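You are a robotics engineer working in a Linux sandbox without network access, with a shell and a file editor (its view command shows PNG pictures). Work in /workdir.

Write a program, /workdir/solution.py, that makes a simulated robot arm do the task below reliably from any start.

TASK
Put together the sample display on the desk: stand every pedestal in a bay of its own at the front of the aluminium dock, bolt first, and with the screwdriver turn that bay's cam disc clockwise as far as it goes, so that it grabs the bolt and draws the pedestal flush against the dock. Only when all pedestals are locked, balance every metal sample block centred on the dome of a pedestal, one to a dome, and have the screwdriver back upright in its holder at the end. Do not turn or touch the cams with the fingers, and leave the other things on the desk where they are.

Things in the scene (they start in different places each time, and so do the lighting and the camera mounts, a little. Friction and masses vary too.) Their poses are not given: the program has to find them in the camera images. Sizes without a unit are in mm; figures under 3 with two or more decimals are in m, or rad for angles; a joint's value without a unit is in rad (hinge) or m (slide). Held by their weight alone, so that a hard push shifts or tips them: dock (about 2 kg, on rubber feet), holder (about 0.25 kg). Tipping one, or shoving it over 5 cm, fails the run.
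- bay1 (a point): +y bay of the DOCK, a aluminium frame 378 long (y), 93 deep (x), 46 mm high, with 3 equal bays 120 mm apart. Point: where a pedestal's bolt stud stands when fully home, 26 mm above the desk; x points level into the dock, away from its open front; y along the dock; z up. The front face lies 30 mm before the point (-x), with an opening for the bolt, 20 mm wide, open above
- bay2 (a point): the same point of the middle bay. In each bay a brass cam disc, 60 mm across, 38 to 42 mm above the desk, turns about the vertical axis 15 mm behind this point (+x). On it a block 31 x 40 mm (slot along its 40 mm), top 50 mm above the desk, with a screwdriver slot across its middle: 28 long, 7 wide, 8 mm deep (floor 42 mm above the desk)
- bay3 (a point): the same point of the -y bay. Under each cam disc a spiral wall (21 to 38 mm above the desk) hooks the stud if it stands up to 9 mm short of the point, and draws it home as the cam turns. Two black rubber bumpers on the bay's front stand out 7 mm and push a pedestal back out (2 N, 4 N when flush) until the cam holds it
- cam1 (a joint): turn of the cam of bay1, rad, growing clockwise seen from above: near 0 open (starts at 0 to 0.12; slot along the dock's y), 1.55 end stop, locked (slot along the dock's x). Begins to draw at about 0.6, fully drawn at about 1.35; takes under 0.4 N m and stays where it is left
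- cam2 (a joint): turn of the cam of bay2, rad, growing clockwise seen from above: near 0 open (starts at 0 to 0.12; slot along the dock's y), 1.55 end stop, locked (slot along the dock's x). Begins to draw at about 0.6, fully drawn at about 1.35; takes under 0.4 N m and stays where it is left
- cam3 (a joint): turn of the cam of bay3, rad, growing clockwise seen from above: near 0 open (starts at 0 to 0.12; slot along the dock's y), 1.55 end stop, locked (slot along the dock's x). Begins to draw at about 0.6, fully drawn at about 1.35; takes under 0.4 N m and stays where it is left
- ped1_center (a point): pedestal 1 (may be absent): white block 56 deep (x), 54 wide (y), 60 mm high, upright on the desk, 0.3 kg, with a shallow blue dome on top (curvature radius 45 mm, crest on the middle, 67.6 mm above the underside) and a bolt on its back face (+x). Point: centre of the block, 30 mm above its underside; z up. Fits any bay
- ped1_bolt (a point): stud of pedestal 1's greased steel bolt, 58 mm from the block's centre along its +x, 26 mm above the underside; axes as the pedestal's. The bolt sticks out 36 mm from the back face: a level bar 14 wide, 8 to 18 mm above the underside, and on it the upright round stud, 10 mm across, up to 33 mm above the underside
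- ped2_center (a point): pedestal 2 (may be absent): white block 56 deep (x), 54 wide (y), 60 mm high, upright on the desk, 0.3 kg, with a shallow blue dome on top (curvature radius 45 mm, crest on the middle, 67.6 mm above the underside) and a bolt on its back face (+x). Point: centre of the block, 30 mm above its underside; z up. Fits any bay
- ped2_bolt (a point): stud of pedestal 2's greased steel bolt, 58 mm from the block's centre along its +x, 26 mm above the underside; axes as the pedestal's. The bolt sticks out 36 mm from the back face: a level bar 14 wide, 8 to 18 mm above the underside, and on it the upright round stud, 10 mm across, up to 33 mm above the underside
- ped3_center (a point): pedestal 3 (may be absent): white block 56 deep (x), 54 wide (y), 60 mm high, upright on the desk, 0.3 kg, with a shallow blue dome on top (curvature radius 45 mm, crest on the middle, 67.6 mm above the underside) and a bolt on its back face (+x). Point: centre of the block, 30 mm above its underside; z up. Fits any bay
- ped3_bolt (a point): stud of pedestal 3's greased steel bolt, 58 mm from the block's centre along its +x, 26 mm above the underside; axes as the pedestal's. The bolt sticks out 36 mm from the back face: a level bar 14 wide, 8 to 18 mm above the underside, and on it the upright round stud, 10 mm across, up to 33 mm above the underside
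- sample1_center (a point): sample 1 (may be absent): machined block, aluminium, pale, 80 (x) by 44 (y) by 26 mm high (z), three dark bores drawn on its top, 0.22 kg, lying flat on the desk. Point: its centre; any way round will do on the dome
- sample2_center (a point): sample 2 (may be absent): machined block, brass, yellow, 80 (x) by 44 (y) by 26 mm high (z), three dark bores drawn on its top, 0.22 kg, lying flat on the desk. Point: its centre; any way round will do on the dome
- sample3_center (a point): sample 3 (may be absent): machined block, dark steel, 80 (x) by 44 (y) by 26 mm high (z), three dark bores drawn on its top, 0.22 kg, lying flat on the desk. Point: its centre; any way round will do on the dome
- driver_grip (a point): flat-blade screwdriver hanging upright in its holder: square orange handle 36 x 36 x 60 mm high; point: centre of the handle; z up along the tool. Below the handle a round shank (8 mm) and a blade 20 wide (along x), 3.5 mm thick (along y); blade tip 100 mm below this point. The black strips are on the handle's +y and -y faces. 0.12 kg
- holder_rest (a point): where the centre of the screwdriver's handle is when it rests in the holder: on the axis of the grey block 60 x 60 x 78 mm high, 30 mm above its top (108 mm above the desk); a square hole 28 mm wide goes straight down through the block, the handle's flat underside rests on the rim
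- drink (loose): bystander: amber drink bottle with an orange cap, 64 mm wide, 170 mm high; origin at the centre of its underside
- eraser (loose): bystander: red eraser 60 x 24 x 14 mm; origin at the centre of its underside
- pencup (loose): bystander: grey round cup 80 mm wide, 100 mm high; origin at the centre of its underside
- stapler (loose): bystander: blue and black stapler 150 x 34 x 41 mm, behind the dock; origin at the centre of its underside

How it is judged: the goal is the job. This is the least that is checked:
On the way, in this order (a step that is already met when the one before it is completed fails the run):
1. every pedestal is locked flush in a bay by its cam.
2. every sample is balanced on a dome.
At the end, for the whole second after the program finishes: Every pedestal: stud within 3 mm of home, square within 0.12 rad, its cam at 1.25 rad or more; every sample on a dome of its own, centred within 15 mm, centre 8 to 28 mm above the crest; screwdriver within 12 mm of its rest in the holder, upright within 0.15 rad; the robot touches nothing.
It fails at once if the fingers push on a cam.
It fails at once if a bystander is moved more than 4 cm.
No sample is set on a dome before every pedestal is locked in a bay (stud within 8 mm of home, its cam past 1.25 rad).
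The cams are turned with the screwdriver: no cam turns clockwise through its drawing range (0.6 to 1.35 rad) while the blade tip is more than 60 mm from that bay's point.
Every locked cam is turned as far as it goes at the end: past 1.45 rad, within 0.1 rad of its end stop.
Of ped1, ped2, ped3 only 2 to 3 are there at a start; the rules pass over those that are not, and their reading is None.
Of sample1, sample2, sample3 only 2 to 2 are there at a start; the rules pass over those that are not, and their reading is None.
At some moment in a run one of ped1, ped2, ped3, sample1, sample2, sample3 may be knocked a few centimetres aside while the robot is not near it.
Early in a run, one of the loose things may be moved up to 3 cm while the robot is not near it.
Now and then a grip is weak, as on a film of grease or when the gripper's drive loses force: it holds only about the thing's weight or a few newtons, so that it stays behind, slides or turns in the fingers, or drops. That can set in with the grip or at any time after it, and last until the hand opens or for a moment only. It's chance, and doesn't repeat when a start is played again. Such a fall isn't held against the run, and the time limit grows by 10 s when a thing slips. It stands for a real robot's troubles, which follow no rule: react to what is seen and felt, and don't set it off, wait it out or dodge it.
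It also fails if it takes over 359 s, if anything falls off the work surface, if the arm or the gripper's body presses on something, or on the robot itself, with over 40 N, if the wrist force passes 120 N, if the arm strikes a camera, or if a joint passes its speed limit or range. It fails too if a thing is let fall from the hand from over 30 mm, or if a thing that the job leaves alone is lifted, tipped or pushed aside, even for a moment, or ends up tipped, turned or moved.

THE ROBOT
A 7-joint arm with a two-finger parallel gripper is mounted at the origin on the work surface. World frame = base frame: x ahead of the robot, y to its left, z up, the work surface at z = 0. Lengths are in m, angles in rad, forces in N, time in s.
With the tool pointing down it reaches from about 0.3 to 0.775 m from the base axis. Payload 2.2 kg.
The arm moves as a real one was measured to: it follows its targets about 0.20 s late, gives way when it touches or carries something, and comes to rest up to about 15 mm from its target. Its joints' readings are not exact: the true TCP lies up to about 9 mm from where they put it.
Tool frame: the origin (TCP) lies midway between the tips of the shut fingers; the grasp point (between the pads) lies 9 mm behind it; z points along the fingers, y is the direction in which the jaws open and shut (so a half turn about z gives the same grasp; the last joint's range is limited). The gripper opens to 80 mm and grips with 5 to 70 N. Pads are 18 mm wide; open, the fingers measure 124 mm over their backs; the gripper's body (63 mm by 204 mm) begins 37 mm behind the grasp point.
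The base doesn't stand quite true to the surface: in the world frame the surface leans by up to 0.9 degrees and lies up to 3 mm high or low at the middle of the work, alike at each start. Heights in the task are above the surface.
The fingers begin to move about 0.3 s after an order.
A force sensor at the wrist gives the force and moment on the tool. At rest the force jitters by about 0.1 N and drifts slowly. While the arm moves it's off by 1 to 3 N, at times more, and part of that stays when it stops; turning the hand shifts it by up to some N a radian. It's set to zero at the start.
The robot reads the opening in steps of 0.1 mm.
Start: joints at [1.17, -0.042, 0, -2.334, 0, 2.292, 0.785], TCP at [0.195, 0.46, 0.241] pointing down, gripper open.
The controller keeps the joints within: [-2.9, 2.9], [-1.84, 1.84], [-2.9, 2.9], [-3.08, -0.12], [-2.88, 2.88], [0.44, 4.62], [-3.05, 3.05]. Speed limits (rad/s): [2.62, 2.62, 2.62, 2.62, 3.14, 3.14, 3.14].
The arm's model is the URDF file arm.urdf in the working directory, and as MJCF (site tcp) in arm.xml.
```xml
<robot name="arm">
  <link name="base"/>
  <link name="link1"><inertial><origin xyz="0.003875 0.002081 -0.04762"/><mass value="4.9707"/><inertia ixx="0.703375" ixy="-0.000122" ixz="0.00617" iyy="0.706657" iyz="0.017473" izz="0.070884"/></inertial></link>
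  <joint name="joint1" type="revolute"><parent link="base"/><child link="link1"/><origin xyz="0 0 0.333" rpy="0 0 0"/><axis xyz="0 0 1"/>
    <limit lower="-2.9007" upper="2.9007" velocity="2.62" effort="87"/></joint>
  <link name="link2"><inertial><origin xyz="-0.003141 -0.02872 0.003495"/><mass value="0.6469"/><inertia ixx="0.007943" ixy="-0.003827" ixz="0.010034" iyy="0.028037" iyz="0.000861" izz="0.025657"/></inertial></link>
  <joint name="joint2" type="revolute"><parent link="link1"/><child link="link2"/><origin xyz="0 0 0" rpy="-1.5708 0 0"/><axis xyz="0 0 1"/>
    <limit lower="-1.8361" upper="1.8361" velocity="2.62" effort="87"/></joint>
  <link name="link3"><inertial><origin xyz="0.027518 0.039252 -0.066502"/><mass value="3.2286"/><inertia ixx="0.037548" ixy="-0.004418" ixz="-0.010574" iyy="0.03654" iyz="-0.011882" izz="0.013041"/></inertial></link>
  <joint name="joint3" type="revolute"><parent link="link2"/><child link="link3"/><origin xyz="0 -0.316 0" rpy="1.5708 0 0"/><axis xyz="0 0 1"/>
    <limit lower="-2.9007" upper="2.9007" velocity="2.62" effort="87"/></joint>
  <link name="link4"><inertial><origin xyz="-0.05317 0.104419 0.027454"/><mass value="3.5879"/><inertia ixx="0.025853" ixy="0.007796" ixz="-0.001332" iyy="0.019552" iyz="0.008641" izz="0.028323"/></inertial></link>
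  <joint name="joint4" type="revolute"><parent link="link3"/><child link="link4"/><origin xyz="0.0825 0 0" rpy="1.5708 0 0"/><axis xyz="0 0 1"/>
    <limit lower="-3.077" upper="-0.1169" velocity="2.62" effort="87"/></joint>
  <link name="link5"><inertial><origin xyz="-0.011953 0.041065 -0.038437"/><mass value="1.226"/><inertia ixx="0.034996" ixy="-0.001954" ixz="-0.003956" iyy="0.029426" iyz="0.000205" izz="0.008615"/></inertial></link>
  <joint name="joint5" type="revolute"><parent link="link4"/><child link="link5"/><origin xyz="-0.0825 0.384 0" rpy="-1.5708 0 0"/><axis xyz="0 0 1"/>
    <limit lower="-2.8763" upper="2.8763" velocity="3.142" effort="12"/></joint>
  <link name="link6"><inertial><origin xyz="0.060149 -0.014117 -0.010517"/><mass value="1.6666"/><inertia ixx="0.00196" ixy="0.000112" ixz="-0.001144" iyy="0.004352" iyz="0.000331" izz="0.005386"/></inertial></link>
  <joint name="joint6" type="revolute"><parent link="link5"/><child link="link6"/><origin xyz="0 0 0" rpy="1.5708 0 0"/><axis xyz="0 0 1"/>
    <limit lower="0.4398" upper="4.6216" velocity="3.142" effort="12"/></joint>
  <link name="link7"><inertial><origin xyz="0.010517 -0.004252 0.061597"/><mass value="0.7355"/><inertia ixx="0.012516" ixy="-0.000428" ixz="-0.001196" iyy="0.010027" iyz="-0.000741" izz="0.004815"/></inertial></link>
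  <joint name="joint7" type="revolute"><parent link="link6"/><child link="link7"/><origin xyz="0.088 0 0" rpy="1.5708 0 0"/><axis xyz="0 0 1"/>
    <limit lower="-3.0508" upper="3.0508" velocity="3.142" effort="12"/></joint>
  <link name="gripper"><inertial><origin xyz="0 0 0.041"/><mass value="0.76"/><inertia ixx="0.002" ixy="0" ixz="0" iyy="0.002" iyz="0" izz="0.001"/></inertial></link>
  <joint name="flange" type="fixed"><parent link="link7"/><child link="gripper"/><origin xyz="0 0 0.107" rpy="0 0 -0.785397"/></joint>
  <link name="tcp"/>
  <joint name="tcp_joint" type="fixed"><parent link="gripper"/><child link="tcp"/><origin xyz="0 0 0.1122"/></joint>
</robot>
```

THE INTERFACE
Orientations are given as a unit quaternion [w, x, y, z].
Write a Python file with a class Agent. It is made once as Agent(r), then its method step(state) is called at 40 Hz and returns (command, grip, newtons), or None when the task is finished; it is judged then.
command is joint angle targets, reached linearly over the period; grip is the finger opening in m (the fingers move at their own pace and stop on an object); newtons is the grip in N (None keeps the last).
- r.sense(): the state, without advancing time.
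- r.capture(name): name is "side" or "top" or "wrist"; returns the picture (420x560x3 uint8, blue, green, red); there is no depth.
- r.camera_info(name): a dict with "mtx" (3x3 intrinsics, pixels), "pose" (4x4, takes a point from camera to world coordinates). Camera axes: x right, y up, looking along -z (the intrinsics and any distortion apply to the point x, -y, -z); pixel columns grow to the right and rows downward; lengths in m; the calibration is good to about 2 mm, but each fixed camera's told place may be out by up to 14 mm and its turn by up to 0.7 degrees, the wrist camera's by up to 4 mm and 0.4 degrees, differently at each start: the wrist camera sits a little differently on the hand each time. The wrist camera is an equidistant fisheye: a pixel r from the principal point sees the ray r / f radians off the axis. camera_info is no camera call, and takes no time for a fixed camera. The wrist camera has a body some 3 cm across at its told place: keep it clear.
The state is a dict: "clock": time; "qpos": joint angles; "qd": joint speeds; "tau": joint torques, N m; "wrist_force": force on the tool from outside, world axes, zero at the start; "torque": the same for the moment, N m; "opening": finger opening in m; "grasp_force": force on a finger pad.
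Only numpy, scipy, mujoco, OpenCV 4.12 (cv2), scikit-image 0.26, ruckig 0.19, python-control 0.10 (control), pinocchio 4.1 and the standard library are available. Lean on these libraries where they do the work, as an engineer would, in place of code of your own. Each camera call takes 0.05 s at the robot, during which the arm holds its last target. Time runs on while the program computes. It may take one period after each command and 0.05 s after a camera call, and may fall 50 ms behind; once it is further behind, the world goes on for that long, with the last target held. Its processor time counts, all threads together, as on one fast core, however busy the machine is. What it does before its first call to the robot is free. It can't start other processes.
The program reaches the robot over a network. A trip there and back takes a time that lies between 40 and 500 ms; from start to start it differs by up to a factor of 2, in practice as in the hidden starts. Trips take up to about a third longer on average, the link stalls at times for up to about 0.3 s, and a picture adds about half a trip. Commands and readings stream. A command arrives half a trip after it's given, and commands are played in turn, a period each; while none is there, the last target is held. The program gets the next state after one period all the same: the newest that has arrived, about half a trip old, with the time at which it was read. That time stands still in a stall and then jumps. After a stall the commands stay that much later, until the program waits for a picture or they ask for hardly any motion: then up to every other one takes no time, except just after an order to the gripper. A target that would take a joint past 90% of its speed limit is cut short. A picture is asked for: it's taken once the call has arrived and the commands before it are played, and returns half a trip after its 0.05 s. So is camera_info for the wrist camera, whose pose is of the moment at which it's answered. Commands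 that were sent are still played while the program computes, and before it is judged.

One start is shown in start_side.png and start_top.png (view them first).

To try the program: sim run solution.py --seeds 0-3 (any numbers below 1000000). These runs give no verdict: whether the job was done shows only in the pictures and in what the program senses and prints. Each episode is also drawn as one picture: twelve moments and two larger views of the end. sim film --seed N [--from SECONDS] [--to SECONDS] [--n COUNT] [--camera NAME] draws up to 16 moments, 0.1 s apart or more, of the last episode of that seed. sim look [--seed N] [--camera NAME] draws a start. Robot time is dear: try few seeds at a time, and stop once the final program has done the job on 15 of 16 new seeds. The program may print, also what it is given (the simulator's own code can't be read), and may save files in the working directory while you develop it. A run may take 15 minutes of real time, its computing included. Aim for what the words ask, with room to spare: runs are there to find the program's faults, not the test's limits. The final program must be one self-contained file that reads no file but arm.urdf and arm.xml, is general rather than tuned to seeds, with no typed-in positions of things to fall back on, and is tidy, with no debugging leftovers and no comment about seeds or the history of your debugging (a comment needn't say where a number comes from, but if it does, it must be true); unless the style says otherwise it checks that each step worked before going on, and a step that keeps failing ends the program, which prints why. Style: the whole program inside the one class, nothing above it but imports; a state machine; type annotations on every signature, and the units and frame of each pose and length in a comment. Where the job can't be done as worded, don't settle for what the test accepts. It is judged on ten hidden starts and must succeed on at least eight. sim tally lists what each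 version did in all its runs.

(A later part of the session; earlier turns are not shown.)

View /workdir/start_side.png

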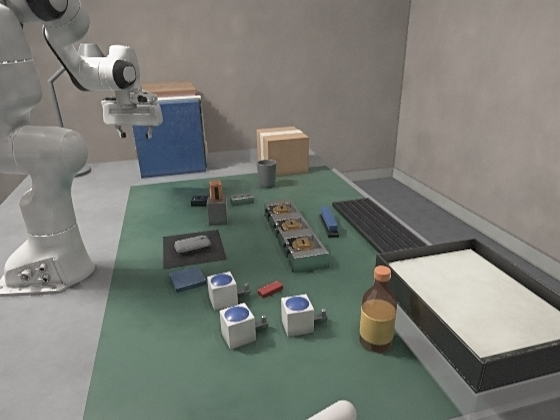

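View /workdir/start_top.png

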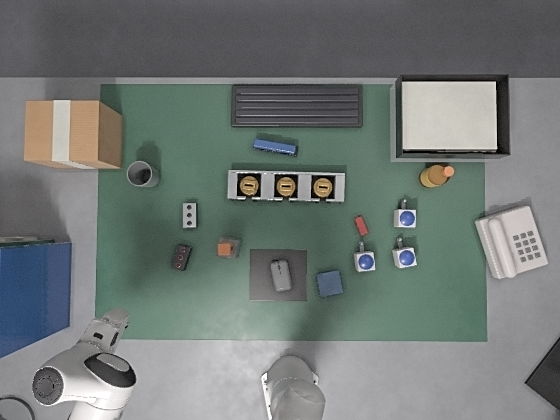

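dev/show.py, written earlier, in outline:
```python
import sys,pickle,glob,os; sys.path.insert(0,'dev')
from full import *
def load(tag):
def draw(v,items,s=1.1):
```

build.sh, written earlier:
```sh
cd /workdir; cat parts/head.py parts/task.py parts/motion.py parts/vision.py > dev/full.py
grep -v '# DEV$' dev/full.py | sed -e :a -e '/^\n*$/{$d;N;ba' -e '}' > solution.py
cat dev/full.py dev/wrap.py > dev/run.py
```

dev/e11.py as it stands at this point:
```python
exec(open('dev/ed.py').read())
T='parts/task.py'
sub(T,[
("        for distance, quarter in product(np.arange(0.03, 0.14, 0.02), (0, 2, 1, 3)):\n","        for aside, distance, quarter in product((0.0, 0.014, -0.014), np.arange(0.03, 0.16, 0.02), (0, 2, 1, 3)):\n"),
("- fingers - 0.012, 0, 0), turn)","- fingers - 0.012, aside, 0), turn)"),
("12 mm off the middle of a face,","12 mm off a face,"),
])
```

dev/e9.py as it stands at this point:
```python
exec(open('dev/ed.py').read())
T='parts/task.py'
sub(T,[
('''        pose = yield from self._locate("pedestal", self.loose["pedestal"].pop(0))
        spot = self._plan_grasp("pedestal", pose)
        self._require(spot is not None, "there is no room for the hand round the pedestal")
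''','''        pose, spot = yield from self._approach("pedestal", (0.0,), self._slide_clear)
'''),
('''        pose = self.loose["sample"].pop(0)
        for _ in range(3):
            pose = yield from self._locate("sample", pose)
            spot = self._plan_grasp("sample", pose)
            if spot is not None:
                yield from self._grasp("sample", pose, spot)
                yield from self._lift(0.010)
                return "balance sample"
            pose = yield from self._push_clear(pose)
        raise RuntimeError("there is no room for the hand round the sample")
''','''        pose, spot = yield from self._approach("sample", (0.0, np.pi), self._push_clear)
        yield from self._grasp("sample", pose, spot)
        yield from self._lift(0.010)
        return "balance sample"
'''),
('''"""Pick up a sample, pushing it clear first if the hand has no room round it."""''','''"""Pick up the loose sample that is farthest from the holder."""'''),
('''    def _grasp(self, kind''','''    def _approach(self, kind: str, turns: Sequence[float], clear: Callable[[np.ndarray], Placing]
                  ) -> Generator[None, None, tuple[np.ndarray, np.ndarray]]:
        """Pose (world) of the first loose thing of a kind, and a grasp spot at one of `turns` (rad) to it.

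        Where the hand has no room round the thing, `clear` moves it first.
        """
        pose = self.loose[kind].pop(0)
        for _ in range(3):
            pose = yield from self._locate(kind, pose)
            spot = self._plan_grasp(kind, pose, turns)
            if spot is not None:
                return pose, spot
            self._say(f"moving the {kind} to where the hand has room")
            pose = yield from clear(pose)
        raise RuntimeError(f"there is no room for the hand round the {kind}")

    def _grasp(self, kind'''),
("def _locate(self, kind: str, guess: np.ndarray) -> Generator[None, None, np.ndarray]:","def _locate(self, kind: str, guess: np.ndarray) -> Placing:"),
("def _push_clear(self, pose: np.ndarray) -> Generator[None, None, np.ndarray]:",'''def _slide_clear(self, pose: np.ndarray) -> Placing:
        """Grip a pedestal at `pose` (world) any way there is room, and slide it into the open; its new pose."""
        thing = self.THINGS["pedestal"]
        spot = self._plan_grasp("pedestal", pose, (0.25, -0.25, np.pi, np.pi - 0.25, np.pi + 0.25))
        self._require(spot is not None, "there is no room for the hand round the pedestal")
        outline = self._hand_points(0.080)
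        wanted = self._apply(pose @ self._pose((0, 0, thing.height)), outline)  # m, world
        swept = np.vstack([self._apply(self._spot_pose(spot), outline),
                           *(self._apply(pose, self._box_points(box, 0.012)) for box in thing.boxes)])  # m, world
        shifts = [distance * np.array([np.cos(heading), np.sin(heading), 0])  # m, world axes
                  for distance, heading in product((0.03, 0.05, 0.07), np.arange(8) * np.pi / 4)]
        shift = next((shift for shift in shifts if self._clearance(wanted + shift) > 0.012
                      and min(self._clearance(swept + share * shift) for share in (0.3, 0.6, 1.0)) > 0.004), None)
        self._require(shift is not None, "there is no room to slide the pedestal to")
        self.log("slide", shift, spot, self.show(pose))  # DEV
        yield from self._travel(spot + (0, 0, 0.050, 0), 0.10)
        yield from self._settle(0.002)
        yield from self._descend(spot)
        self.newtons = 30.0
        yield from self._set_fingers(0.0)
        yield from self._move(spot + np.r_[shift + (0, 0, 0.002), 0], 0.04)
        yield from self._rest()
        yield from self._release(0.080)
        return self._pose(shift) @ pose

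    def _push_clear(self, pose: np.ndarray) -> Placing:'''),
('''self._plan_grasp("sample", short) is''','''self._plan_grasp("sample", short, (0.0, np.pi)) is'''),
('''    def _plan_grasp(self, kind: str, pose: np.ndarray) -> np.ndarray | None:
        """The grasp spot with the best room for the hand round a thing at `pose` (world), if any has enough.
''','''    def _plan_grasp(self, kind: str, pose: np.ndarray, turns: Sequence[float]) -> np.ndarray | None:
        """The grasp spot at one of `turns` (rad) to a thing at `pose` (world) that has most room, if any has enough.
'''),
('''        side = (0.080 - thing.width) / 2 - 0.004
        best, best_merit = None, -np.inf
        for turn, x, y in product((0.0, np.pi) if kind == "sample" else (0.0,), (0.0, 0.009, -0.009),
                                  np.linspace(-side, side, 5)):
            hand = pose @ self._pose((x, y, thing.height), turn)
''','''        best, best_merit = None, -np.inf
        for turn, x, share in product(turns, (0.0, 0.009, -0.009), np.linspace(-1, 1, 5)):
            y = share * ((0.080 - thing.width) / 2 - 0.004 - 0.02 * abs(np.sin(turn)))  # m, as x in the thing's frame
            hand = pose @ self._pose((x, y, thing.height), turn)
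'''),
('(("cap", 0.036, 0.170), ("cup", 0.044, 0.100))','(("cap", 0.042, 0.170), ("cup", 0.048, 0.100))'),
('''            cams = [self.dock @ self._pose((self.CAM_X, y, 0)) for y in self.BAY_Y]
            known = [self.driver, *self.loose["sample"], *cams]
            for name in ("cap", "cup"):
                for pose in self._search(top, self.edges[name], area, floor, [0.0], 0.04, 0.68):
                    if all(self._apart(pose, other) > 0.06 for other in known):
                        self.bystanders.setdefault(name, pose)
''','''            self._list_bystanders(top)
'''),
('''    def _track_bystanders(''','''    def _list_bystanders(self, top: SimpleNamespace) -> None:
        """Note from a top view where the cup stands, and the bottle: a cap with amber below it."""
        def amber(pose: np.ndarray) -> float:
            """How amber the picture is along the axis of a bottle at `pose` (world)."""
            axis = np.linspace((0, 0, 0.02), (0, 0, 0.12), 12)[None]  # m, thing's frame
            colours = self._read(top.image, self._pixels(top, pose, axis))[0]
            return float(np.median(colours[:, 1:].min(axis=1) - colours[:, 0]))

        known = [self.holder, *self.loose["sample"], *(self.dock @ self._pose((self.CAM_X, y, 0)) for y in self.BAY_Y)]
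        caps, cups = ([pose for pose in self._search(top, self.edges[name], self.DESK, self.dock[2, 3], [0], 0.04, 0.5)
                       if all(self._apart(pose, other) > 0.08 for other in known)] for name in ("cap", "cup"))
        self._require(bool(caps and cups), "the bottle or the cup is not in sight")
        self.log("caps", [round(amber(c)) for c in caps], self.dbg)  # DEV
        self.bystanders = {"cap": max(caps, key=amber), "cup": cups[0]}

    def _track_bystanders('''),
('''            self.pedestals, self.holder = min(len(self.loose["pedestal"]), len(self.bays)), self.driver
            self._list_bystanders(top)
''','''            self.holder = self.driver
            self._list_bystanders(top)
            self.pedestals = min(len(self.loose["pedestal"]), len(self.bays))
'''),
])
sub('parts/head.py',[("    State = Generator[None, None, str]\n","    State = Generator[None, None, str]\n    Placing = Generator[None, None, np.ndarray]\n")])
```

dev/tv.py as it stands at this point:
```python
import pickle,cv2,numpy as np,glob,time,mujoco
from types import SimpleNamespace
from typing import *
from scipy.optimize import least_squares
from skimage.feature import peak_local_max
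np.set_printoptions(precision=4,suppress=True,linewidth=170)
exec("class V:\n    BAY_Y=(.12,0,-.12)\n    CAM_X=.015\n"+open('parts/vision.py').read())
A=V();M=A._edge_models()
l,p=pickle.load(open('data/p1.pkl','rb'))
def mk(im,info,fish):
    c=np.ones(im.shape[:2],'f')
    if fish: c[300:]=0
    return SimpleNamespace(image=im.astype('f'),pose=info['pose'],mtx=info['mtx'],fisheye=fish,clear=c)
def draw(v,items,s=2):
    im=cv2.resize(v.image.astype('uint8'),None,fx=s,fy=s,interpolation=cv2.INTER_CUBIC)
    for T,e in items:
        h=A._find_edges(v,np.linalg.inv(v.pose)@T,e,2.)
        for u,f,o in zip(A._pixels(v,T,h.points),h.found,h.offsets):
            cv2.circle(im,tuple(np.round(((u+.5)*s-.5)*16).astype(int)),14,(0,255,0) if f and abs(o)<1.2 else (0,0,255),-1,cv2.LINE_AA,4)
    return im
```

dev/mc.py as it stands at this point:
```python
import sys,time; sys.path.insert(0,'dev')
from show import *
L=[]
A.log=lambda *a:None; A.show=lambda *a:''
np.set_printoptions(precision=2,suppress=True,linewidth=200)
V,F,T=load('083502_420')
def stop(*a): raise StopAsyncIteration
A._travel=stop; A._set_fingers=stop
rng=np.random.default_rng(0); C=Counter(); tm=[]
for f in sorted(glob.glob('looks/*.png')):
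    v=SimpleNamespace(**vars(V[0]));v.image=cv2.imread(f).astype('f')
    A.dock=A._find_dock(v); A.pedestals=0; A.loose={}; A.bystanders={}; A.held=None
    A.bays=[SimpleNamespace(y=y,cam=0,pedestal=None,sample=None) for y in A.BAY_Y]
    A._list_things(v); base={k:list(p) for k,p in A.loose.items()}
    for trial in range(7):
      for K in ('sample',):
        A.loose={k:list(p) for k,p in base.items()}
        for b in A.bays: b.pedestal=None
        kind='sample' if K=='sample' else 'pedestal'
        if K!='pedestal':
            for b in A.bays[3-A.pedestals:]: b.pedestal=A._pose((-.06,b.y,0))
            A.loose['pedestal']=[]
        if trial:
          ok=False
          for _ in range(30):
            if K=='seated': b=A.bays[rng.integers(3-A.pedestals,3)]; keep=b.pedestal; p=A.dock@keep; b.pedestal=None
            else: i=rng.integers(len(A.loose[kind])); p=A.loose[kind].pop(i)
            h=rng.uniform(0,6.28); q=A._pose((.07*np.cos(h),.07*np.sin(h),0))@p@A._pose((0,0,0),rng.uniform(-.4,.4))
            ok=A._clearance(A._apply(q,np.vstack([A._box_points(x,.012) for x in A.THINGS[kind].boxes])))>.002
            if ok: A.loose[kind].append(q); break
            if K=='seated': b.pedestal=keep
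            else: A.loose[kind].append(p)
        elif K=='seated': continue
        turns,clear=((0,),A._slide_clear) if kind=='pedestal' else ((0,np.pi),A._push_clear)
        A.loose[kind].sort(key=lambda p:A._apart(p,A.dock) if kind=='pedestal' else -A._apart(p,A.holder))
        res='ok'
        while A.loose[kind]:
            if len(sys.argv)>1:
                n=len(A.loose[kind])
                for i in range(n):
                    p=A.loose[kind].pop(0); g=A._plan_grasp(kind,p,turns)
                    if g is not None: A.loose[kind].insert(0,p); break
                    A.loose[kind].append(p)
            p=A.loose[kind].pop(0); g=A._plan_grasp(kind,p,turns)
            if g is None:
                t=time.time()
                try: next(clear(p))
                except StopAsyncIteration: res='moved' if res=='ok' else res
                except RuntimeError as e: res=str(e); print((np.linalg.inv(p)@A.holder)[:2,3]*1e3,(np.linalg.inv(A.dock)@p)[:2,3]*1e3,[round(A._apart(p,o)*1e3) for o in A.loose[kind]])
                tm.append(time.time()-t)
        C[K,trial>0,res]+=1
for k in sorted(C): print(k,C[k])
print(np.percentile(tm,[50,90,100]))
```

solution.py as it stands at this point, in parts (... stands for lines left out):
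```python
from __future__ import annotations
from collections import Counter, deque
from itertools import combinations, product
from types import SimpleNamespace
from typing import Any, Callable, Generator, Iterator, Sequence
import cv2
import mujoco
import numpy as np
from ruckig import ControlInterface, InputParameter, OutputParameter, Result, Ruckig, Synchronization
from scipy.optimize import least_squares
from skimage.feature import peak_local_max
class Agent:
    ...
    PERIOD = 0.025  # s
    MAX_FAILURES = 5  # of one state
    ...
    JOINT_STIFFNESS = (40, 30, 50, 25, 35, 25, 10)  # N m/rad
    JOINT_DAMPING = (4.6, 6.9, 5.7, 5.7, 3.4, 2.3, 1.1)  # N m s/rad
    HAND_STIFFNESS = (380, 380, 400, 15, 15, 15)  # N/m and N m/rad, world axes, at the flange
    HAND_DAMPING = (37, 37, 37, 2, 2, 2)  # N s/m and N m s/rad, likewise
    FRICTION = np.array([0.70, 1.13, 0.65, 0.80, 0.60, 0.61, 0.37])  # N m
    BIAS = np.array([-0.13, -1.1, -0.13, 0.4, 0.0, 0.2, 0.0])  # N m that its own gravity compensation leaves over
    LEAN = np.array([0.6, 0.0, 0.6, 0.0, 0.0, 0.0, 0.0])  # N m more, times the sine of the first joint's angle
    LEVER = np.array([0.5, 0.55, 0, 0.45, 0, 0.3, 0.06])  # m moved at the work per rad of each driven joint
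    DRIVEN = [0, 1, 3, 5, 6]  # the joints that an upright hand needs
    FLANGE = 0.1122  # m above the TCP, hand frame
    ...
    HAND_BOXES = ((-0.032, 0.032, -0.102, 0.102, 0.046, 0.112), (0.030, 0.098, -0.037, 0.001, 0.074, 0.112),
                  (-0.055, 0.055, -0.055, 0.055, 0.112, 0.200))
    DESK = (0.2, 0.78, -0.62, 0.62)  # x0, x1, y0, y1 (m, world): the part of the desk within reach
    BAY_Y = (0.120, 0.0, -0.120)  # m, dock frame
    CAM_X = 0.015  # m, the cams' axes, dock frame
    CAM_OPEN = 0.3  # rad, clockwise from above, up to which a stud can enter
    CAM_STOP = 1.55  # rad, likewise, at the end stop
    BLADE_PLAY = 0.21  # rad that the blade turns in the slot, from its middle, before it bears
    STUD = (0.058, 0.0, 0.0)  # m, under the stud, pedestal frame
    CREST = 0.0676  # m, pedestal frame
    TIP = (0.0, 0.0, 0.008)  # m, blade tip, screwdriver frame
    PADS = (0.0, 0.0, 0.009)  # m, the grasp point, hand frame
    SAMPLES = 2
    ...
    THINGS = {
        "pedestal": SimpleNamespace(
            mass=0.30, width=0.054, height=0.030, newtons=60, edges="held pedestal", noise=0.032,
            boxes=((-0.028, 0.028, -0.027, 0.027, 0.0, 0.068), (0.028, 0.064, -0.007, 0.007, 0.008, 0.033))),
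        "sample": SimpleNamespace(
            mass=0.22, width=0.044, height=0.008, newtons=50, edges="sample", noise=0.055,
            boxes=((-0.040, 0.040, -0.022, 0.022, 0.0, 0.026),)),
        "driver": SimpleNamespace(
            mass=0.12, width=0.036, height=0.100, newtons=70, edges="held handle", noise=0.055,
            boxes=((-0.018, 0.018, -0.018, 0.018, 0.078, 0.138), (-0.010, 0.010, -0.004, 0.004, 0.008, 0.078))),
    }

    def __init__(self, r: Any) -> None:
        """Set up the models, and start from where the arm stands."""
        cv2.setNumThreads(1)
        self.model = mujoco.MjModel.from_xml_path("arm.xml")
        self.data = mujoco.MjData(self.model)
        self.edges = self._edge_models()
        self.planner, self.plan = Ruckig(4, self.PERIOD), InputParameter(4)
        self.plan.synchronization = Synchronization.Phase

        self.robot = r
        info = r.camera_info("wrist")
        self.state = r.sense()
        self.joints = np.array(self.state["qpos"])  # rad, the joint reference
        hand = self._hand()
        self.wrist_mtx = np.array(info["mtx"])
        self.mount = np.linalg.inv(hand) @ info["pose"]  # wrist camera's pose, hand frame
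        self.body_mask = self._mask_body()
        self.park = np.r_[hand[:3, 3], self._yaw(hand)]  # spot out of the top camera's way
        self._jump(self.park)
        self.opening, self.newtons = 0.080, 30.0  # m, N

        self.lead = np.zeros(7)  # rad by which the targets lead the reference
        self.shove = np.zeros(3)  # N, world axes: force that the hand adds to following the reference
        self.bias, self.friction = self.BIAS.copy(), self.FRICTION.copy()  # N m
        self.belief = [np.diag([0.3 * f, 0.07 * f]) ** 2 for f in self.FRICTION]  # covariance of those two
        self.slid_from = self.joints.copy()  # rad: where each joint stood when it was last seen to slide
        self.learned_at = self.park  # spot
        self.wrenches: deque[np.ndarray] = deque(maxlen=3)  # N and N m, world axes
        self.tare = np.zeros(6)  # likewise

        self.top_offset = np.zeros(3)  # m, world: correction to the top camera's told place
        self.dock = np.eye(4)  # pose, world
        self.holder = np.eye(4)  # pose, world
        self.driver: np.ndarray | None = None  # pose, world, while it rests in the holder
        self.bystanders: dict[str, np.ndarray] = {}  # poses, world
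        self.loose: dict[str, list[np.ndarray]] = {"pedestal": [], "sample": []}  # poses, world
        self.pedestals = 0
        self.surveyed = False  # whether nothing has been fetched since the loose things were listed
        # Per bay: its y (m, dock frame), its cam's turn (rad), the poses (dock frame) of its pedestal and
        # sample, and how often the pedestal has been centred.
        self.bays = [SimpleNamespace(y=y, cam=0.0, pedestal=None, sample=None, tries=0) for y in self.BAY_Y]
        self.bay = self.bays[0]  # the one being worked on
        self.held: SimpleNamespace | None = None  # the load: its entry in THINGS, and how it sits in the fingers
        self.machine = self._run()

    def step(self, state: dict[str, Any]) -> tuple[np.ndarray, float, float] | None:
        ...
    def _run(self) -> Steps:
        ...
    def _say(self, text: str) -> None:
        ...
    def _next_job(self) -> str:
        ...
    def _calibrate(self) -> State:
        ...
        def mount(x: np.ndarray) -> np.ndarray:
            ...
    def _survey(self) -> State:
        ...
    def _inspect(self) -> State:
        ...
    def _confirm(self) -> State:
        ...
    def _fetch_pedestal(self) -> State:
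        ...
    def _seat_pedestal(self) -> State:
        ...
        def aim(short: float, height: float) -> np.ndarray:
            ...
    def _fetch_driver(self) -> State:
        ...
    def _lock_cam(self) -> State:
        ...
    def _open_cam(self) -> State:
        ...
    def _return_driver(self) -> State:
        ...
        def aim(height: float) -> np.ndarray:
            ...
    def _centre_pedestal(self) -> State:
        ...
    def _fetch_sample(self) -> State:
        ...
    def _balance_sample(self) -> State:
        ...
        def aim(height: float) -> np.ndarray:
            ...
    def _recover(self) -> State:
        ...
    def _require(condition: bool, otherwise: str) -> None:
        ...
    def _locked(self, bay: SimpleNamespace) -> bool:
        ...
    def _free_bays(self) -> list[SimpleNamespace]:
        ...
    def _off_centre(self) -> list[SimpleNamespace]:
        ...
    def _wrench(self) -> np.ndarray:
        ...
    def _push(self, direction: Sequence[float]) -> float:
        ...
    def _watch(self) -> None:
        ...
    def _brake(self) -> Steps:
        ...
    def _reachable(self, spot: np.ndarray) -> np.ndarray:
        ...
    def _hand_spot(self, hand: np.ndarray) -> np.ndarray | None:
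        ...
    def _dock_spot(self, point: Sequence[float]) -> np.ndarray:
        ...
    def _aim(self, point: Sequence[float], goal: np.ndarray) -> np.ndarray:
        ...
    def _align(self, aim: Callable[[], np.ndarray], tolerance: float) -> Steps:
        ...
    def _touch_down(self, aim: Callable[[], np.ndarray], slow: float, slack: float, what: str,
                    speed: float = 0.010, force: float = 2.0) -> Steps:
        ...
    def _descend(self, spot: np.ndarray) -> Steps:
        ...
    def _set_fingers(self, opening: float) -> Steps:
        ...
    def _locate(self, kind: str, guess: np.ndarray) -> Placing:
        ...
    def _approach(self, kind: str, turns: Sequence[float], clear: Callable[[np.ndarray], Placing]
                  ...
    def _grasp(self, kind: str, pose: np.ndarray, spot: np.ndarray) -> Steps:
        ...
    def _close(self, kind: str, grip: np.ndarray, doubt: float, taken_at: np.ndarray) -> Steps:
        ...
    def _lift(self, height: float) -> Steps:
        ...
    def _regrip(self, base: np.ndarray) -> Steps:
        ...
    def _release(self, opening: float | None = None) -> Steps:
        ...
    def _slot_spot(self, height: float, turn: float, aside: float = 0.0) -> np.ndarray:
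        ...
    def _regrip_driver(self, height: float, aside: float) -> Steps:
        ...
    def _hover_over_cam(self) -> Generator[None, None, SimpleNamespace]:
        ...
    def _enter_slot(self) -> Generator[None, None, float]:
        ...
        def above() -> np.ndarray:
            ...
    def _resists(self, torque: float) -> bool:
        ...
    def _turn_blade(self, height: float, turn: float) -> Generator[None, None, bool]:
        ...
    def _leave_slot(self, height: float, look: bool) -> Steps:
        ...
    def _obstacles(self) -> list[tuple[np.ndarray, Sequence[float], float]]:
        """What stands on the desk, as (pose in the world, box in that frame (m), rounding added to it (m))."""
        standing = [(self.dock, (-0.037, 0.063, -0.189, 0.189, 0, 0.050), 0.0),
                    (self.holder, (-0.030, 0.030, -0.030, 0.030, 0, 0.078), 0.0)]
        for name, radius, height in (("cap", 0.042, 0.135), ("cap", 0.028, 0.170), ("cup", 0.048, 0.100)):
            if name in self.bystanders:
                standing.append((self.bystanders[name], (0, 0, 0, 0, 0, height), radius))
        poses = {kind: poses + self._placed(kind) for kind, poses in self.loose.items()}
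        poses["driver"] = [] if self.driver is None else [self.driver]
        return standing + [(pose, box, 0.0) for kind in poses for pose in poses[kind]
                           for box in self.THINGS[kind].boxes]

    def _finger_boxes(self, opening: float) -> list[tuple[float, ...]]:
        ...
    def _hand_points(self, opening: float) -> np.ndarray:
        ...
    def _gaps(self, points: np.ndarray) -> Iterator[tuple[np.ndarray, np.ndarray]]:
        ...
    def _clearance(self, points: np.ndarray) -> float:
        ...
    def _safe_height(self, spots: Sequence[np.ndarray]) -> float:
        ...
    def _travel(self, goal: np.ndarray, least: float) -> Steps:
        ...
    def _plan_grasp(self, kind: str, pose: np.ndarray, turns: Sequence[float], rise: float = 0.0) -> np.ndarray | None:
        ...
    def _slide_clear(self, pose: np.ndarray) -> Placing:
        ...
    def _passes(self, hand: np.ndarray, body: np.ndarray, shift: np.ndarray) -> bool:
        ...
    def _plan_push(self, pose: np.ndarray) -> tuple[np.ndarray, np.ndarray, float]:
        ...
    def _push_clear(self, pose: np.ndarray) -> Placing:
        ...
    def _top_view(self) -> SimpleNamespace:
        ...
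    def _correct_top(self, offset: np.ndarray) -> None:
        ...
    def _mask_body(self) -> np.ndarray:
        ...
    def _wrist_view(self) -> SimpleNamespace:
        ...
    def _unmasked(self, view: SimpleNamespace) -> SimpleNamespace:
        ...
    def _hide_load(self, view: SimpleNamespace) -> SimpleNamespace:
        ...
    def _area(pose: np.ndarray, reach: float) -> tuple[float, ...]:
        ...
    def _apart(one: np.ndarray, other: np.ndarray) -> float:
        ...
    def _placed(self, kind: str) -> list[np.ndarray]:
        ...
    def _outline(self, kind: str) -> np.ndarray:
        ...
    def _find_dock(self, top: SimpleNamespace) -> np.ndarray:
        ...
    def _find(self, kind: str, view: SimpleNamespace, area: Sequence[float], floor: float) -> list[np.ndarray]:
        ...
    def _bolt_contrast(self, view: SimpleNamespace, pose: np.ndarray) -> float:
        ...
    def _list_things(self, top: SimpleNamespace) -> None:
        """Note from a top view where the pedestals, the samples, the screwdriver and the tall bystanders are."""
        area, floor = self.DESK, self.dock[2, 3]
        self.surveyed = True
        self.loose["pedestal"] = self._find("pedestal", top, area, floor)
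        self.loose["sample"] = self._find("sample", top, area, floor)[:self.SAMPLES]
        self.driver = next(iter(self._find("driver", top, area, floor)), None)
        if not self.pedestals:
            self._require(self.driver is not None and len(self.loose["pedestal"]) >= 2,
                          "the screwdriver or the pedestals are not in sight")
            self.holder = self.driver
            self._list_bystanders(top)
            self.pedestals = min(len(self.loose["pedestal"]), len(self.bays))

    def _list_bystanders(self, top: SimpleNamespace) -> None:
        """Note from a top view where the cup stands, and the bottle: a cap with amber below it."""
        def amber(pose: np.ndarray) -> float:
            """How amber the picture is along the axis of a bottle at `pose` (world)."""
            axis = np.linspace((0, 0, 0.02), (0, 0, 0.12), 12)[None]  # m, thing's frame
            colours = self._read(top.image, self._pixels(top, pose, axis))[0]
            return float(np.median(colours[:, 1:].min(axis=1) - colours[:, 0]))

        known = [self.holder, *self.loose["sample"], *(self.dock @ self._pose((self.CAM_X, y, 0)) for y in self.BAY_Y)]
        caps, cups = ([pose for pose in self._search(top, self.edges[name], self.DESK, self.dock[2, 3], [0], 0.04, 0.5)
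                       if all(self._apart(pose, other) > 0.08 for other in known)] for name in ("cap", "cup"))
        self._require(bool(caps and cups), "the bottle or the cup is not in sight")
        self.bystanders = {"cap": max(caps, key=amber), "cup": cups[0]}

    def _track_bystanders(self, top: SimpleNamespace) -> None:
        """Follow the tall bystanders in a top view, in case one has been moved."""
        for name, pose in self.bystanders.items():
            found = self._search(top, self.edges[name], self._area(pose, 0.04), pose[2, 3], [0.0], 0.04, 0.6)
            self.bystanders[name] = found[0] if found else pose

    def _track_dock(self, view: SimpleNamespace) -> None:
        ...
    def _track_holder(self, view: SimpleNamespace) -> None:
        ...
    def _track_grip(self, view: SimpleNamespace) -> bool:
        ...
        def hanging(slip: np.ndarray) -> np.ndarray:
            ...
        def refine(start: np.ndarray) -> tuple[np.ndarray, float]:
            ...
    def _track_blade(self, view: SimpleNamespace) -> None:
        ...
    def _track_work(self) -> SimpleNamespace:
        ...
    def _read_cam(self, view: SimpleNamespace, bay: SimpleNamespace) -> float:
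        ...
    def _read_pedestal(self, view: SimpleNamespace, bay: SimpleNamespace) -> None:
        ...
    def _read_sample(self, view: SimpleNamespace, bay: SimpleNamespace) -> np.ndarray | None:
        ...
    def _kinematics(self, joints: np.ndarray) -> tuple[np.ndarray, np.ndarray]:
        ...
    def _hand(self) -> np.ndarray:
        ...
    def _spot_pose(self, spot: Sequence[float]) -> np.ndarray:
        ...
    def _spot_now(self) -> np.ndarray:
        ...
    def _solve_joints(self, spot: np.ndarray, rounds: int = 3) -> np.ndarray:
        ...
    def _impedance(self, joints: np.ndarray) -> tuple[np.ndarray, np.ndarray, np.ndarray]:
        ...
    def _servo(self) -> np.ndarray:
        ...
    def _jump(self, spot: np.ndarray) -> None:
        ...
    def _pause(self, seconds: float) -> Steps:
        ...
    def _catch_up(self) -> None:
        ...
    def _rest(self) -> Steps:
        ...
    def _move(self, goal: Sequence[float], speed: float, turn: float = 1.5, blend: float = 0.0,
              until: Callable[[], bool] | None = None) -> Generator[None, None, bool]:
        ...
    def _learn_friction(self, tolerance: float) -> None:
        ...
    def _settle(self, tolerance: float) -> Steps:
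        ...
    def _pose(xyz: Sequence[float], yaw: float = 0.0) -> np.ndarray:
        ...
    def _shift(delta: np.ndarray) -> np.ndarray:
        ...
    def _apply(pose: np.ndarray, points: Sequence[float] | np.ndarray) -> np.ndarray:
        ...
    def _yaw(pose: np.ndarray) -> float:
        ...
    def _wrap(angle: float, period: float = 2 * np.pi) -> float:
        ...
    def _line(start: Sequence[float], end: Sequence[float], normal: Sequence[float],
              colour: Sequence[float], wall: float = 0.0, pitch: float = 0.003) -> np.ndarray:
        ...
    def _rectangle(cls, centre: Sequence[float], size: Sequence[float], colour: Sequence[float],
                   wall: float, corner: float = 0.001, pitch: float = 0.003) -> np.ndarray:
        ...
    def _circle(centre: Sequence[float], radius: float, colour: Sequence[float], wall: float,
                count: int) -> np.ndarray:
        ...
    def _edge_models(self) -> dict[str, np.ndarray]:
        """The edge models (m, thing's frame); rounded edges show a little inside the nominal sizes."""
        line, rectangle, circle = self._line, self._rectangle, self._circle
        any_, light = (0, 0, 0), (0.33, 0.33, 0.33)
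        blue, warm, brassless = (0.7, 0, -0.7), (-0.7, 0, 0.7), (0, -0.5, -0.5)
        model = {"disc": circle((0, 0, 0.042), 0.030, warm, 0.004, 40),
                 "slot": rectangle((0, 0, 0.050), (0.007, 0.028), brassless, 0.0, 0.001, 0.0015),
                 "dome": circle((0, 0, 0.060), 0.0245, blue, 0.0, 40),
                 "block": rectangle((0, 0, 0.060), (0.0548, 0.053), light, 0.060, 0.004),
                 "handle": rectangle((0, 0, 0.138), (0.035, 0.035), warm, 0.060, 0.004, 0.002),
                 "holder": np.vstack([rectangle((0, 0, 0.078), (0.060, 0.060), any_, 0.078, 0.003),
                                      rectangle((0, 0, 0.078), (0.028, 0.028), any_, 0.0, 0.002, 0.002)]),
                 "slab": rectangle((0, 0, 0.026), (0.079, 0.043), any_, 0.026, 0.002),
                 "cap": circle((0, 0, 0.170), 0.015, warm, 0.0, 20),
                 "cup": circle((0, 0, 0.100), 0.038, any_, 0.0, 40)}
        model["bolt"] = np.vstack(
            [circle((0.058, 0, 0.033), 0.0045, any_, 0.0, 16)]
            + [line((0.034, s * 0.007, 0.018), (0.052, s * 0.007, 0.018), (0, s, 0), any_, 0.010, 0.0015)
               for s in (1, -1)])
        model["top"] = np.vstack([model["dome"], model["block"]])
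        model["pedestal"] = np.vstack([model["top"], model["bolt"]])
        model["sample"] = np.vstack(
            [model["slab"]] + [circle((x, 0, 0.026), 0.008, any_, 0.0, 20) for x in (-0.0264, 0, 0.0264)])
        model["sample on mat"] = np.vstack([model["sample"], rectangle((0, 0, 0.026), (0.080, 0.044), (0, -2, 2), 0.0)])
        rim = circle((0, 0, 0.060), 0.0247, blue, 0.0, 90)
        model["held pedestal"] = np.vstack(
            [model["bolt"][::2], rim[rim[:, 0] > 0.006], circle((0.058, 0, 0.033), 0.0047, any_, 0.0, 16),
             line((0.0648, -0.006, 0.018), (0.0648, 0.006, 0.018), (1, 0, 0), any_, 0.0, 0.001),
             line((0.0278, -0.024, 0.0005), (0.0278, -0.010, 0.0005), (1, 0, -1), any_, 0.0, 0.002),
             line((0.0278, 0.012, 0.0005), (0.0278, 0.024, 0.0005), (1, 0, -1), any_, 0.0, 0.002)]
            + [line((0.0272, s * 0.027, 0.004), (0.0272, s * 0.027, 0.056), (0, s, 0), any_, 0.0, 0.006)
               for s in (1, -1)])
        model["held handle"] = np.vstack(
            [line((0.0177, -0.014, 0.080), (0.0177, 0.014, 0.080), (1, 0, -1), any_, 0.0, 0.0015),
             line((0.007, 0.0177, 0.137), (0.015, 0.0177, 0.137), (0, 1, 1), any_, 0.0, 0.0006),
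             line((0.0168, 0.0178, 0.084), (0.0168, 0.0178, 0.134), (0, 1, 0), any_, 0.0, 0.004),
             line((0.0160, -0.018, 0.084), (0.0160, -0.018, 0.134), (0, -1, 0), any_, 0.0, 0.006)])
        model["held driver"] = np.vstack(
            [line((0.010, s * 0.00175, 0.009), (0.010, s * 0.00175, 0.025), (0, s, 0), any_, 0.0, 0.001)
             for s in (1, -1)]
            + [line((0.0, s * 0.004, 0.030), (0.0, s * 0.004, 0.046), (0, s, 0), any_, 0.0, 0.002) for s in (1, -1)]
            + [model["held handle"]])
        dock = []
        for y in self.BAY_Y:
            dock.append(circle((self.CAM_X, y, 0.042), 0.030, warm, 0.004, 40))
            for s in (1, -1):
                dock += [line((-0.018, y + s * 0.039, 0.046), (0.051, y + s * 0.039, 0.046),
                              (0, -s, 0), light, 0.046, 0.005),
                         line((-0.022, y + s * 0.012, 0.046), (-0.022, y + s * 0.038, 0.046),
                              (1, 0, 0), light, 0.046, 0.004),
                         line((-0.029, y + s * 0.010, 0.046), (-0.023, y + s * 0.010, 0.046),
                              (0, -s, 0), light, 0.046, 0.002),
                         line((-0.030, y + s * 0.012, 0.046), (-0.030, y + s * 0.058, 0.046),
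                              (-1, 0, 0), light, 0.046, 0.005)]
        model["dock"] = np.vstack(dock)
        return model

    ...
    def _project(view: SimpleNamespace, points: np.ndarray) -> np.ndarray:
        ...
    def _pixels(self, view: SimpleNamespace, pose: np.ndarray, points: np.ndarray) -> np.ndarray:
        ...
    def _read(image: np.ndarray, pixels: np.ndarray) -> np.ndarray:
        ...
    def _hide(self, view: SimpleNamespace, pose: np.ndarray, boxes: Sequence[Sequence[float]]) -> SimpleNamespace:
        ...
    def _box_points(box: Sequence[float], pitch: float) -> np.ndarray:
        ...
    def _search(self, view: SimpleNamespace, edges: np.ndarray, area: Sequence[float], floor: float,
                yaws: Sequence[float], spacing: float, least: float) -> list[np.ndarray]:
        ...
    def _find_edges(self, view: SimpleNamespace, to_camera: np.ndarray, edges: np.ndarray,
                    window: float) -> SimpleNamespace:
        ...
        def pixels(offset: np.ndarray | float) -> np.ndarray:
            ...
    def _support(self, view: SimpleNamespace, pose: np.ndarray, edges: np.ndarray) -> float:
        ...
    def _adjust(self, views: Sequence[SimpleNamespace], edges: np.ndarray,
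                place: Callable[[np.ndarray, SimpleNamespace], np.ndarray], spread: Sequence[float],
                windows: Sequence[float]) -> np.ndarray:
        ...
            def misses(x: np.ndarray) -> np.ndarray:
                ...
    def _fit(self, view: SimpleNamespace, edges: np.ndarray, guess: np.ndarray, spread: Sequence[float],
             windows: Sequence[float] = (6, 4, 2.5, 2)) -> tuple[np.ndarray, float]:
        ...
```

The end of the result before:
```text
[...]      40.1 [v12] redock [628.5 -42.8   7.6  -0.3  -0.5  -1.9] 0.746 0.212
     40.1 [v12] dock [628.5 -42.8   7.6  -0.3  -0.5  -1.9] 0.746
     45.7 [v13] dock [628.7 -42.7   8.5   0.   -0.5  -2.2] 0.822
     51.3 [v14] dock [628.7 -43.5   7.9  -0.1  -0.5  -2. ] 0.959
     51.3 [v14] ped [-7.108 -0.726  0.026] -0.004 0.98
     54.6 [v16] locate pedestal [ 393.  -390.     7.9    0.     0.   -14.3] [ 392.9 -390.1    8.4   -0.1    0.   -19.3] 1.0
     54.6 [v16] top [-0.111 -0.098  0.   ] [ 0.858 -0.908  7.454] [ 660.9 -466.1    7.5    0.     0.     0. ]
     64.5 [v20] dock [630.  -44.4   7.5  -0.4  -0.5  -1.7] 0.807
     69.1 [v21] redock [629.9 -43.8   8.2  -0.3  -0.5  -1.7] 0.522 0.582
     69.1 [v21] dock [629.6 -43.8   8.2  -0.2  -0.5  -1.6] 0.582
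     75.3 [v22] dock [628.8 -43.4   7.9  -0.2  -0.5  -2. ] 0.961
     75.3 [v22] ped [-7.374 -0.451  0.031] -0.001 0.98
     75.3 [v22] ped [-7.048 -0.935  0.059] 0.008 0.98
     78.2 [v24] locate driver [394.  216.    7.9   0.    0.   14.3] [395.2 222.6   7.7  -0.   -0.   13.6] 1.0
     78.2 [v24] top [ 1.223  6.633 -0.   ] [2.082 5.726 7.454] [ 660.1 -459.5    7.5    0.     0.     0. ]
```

```bash
cd /workdir; python - <<'EOF'
exec(open('dev/ed.py').read())
T='parts/task.py'
sub(T,[('''        self.bystanders = {"cap": max(caps, key=amber), "cup": cups[0]}
''','''        self.bystanders = {"cap": max(caps, key=amber), "cup": cups[0]}
        for pose in self._search(top, self.edges["eraser"], self.DESK, self.dock[2, 3],
                                 np.arange(-1.55, 1.6, 0.15), 0.04, 0.7)[:1]:
            self.bystanders["eraser"] = pose
'''),
('"""Note from a top view where the cup stands, and the bottle: a cap with amber below it."""','"""Note from a top view where the cup and the eraser are, and the bottle: a cap with amber below it."""'),
("the screwdriver and the tall bystanders are","the screwdriver and the bystanders are"),
("Follow the tall bystanders in","Follow the bystanders in"),
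('''            found = self._search(top, self.edges[name], self._area(pose, 0.04), pose[2, 3], [0.0], 0.04, 0.6)
''','''            found = self._search(top, self.edges[name], self._area(pose, 0.04), pose[2, 3],
                                 [self._yaw(pose)], 0.04, 0.6)
'''),
('''        for name, radius, height in (("cap", 0.042, 0.135), ("cap", 0.028, 0.170), ("cup", 0.048, 0.100)):
            if name in self.bystanders:
                standing.append((self.bystanders[name], (0, 0, 0, 0, 0, height), radius))
''','''        standing += [(self.bystanders[name], box, rounding) for name, box, rounding in self.BYSTANDERS
                     if name in self.bystanders]
''')])
sub('parts/head.py',[('''    def __init__(''','''    # Bystanders: the edge model that finds each, a box (m, thing's frame) and the rounding (m) added to its sides.
    BYSTANDERS = (("cap", (0, 0, 0, 0, 0, 0.135), 0.042), ("cap", (0, 0, 0, 0, 0, 0.170), 0.028),
                  ("cup", (0, 0, 0, 0, 0, 0.100), 0.048), ("eraser", (-0.030, 0.030, -0.012, 0.012, 0, 0.014), 0.006))

    def __init__(''')])
sub('parts/vision.py',[('''                 "cup": circle(''','''                 "eraser": rectangle((0, 0, 0.014), (0.060, 0.024), (0, -0.7, 0.7), 0.014),
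                 "cup": circle(''')])
EOF
sh build.sh; awk 'length>120' solution.py; python -m pyflakes solution.py
cat > dev/st3.py <<'EOF'
import sys,time; sys.path.insert(0,'dev')
from show import *
A.log=lambda *a:None; A.show=lambda *a:''
np.set_printoptions(precision=0,suppress=True,linewidth=200)
V,F,T=load('last')
for f in sorted(glob.glob('looks/*.png')):
    v=SimpleNamespace(**vars(V[0]));v.image=cv2.imread(f).astype('f')
    A.dock=A._find_dock(v); A.pedestals=0; A.loose={}; A.bystanders={}; A.held=None
    A._list_things(v); e=A.bystanders.get('eraser')
    print(f[10:-4],None if e is None else (np.linalg.inv(A.dock)@e)[:2,3]*1e3,A.dbg[:3],end=' | ')
EOF
python dev/st3.py; echo; sed -i "s/load('083502_420')/load('last')/; s/for K in ('sample',)/for K in ('pedestal','seated')/; s/; print((np.linalg.inv(p)@A.holder).*//" dev/mc.py; python dev/mc.py
```

```text

('pedestal', False, 'moved') 9
('pedestal', False, 'ok') 39
('pedestal', True, 'moved') 69
('pedestal', True, 'ok') 218
('pedestal', True, 'there is no room for the hand round the pedestal') 1
('seated', True, 'moved') 18
('seated', True, 'ok') 269
('seated', True, 'there is no room to slide the pedestal to') 1
[0.15 0.21 0.25]
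Traceback (most recent call last):
  File "/workdir/dev/st3.py", line 9, in <module>
    A._list_things(v); e=A.bystanders.get('eraser')
    ~~~~~~~~~~~~~~^^^
  File "/workdir/dev/full.py", line 1035, in _list_things
    self.pedestals = min(len(self.loose["pedestal"]), len(self.bays))
                                                          ^^^^^^^^^
AttributeError: 'Agent' object has no attribute 'bays'
```

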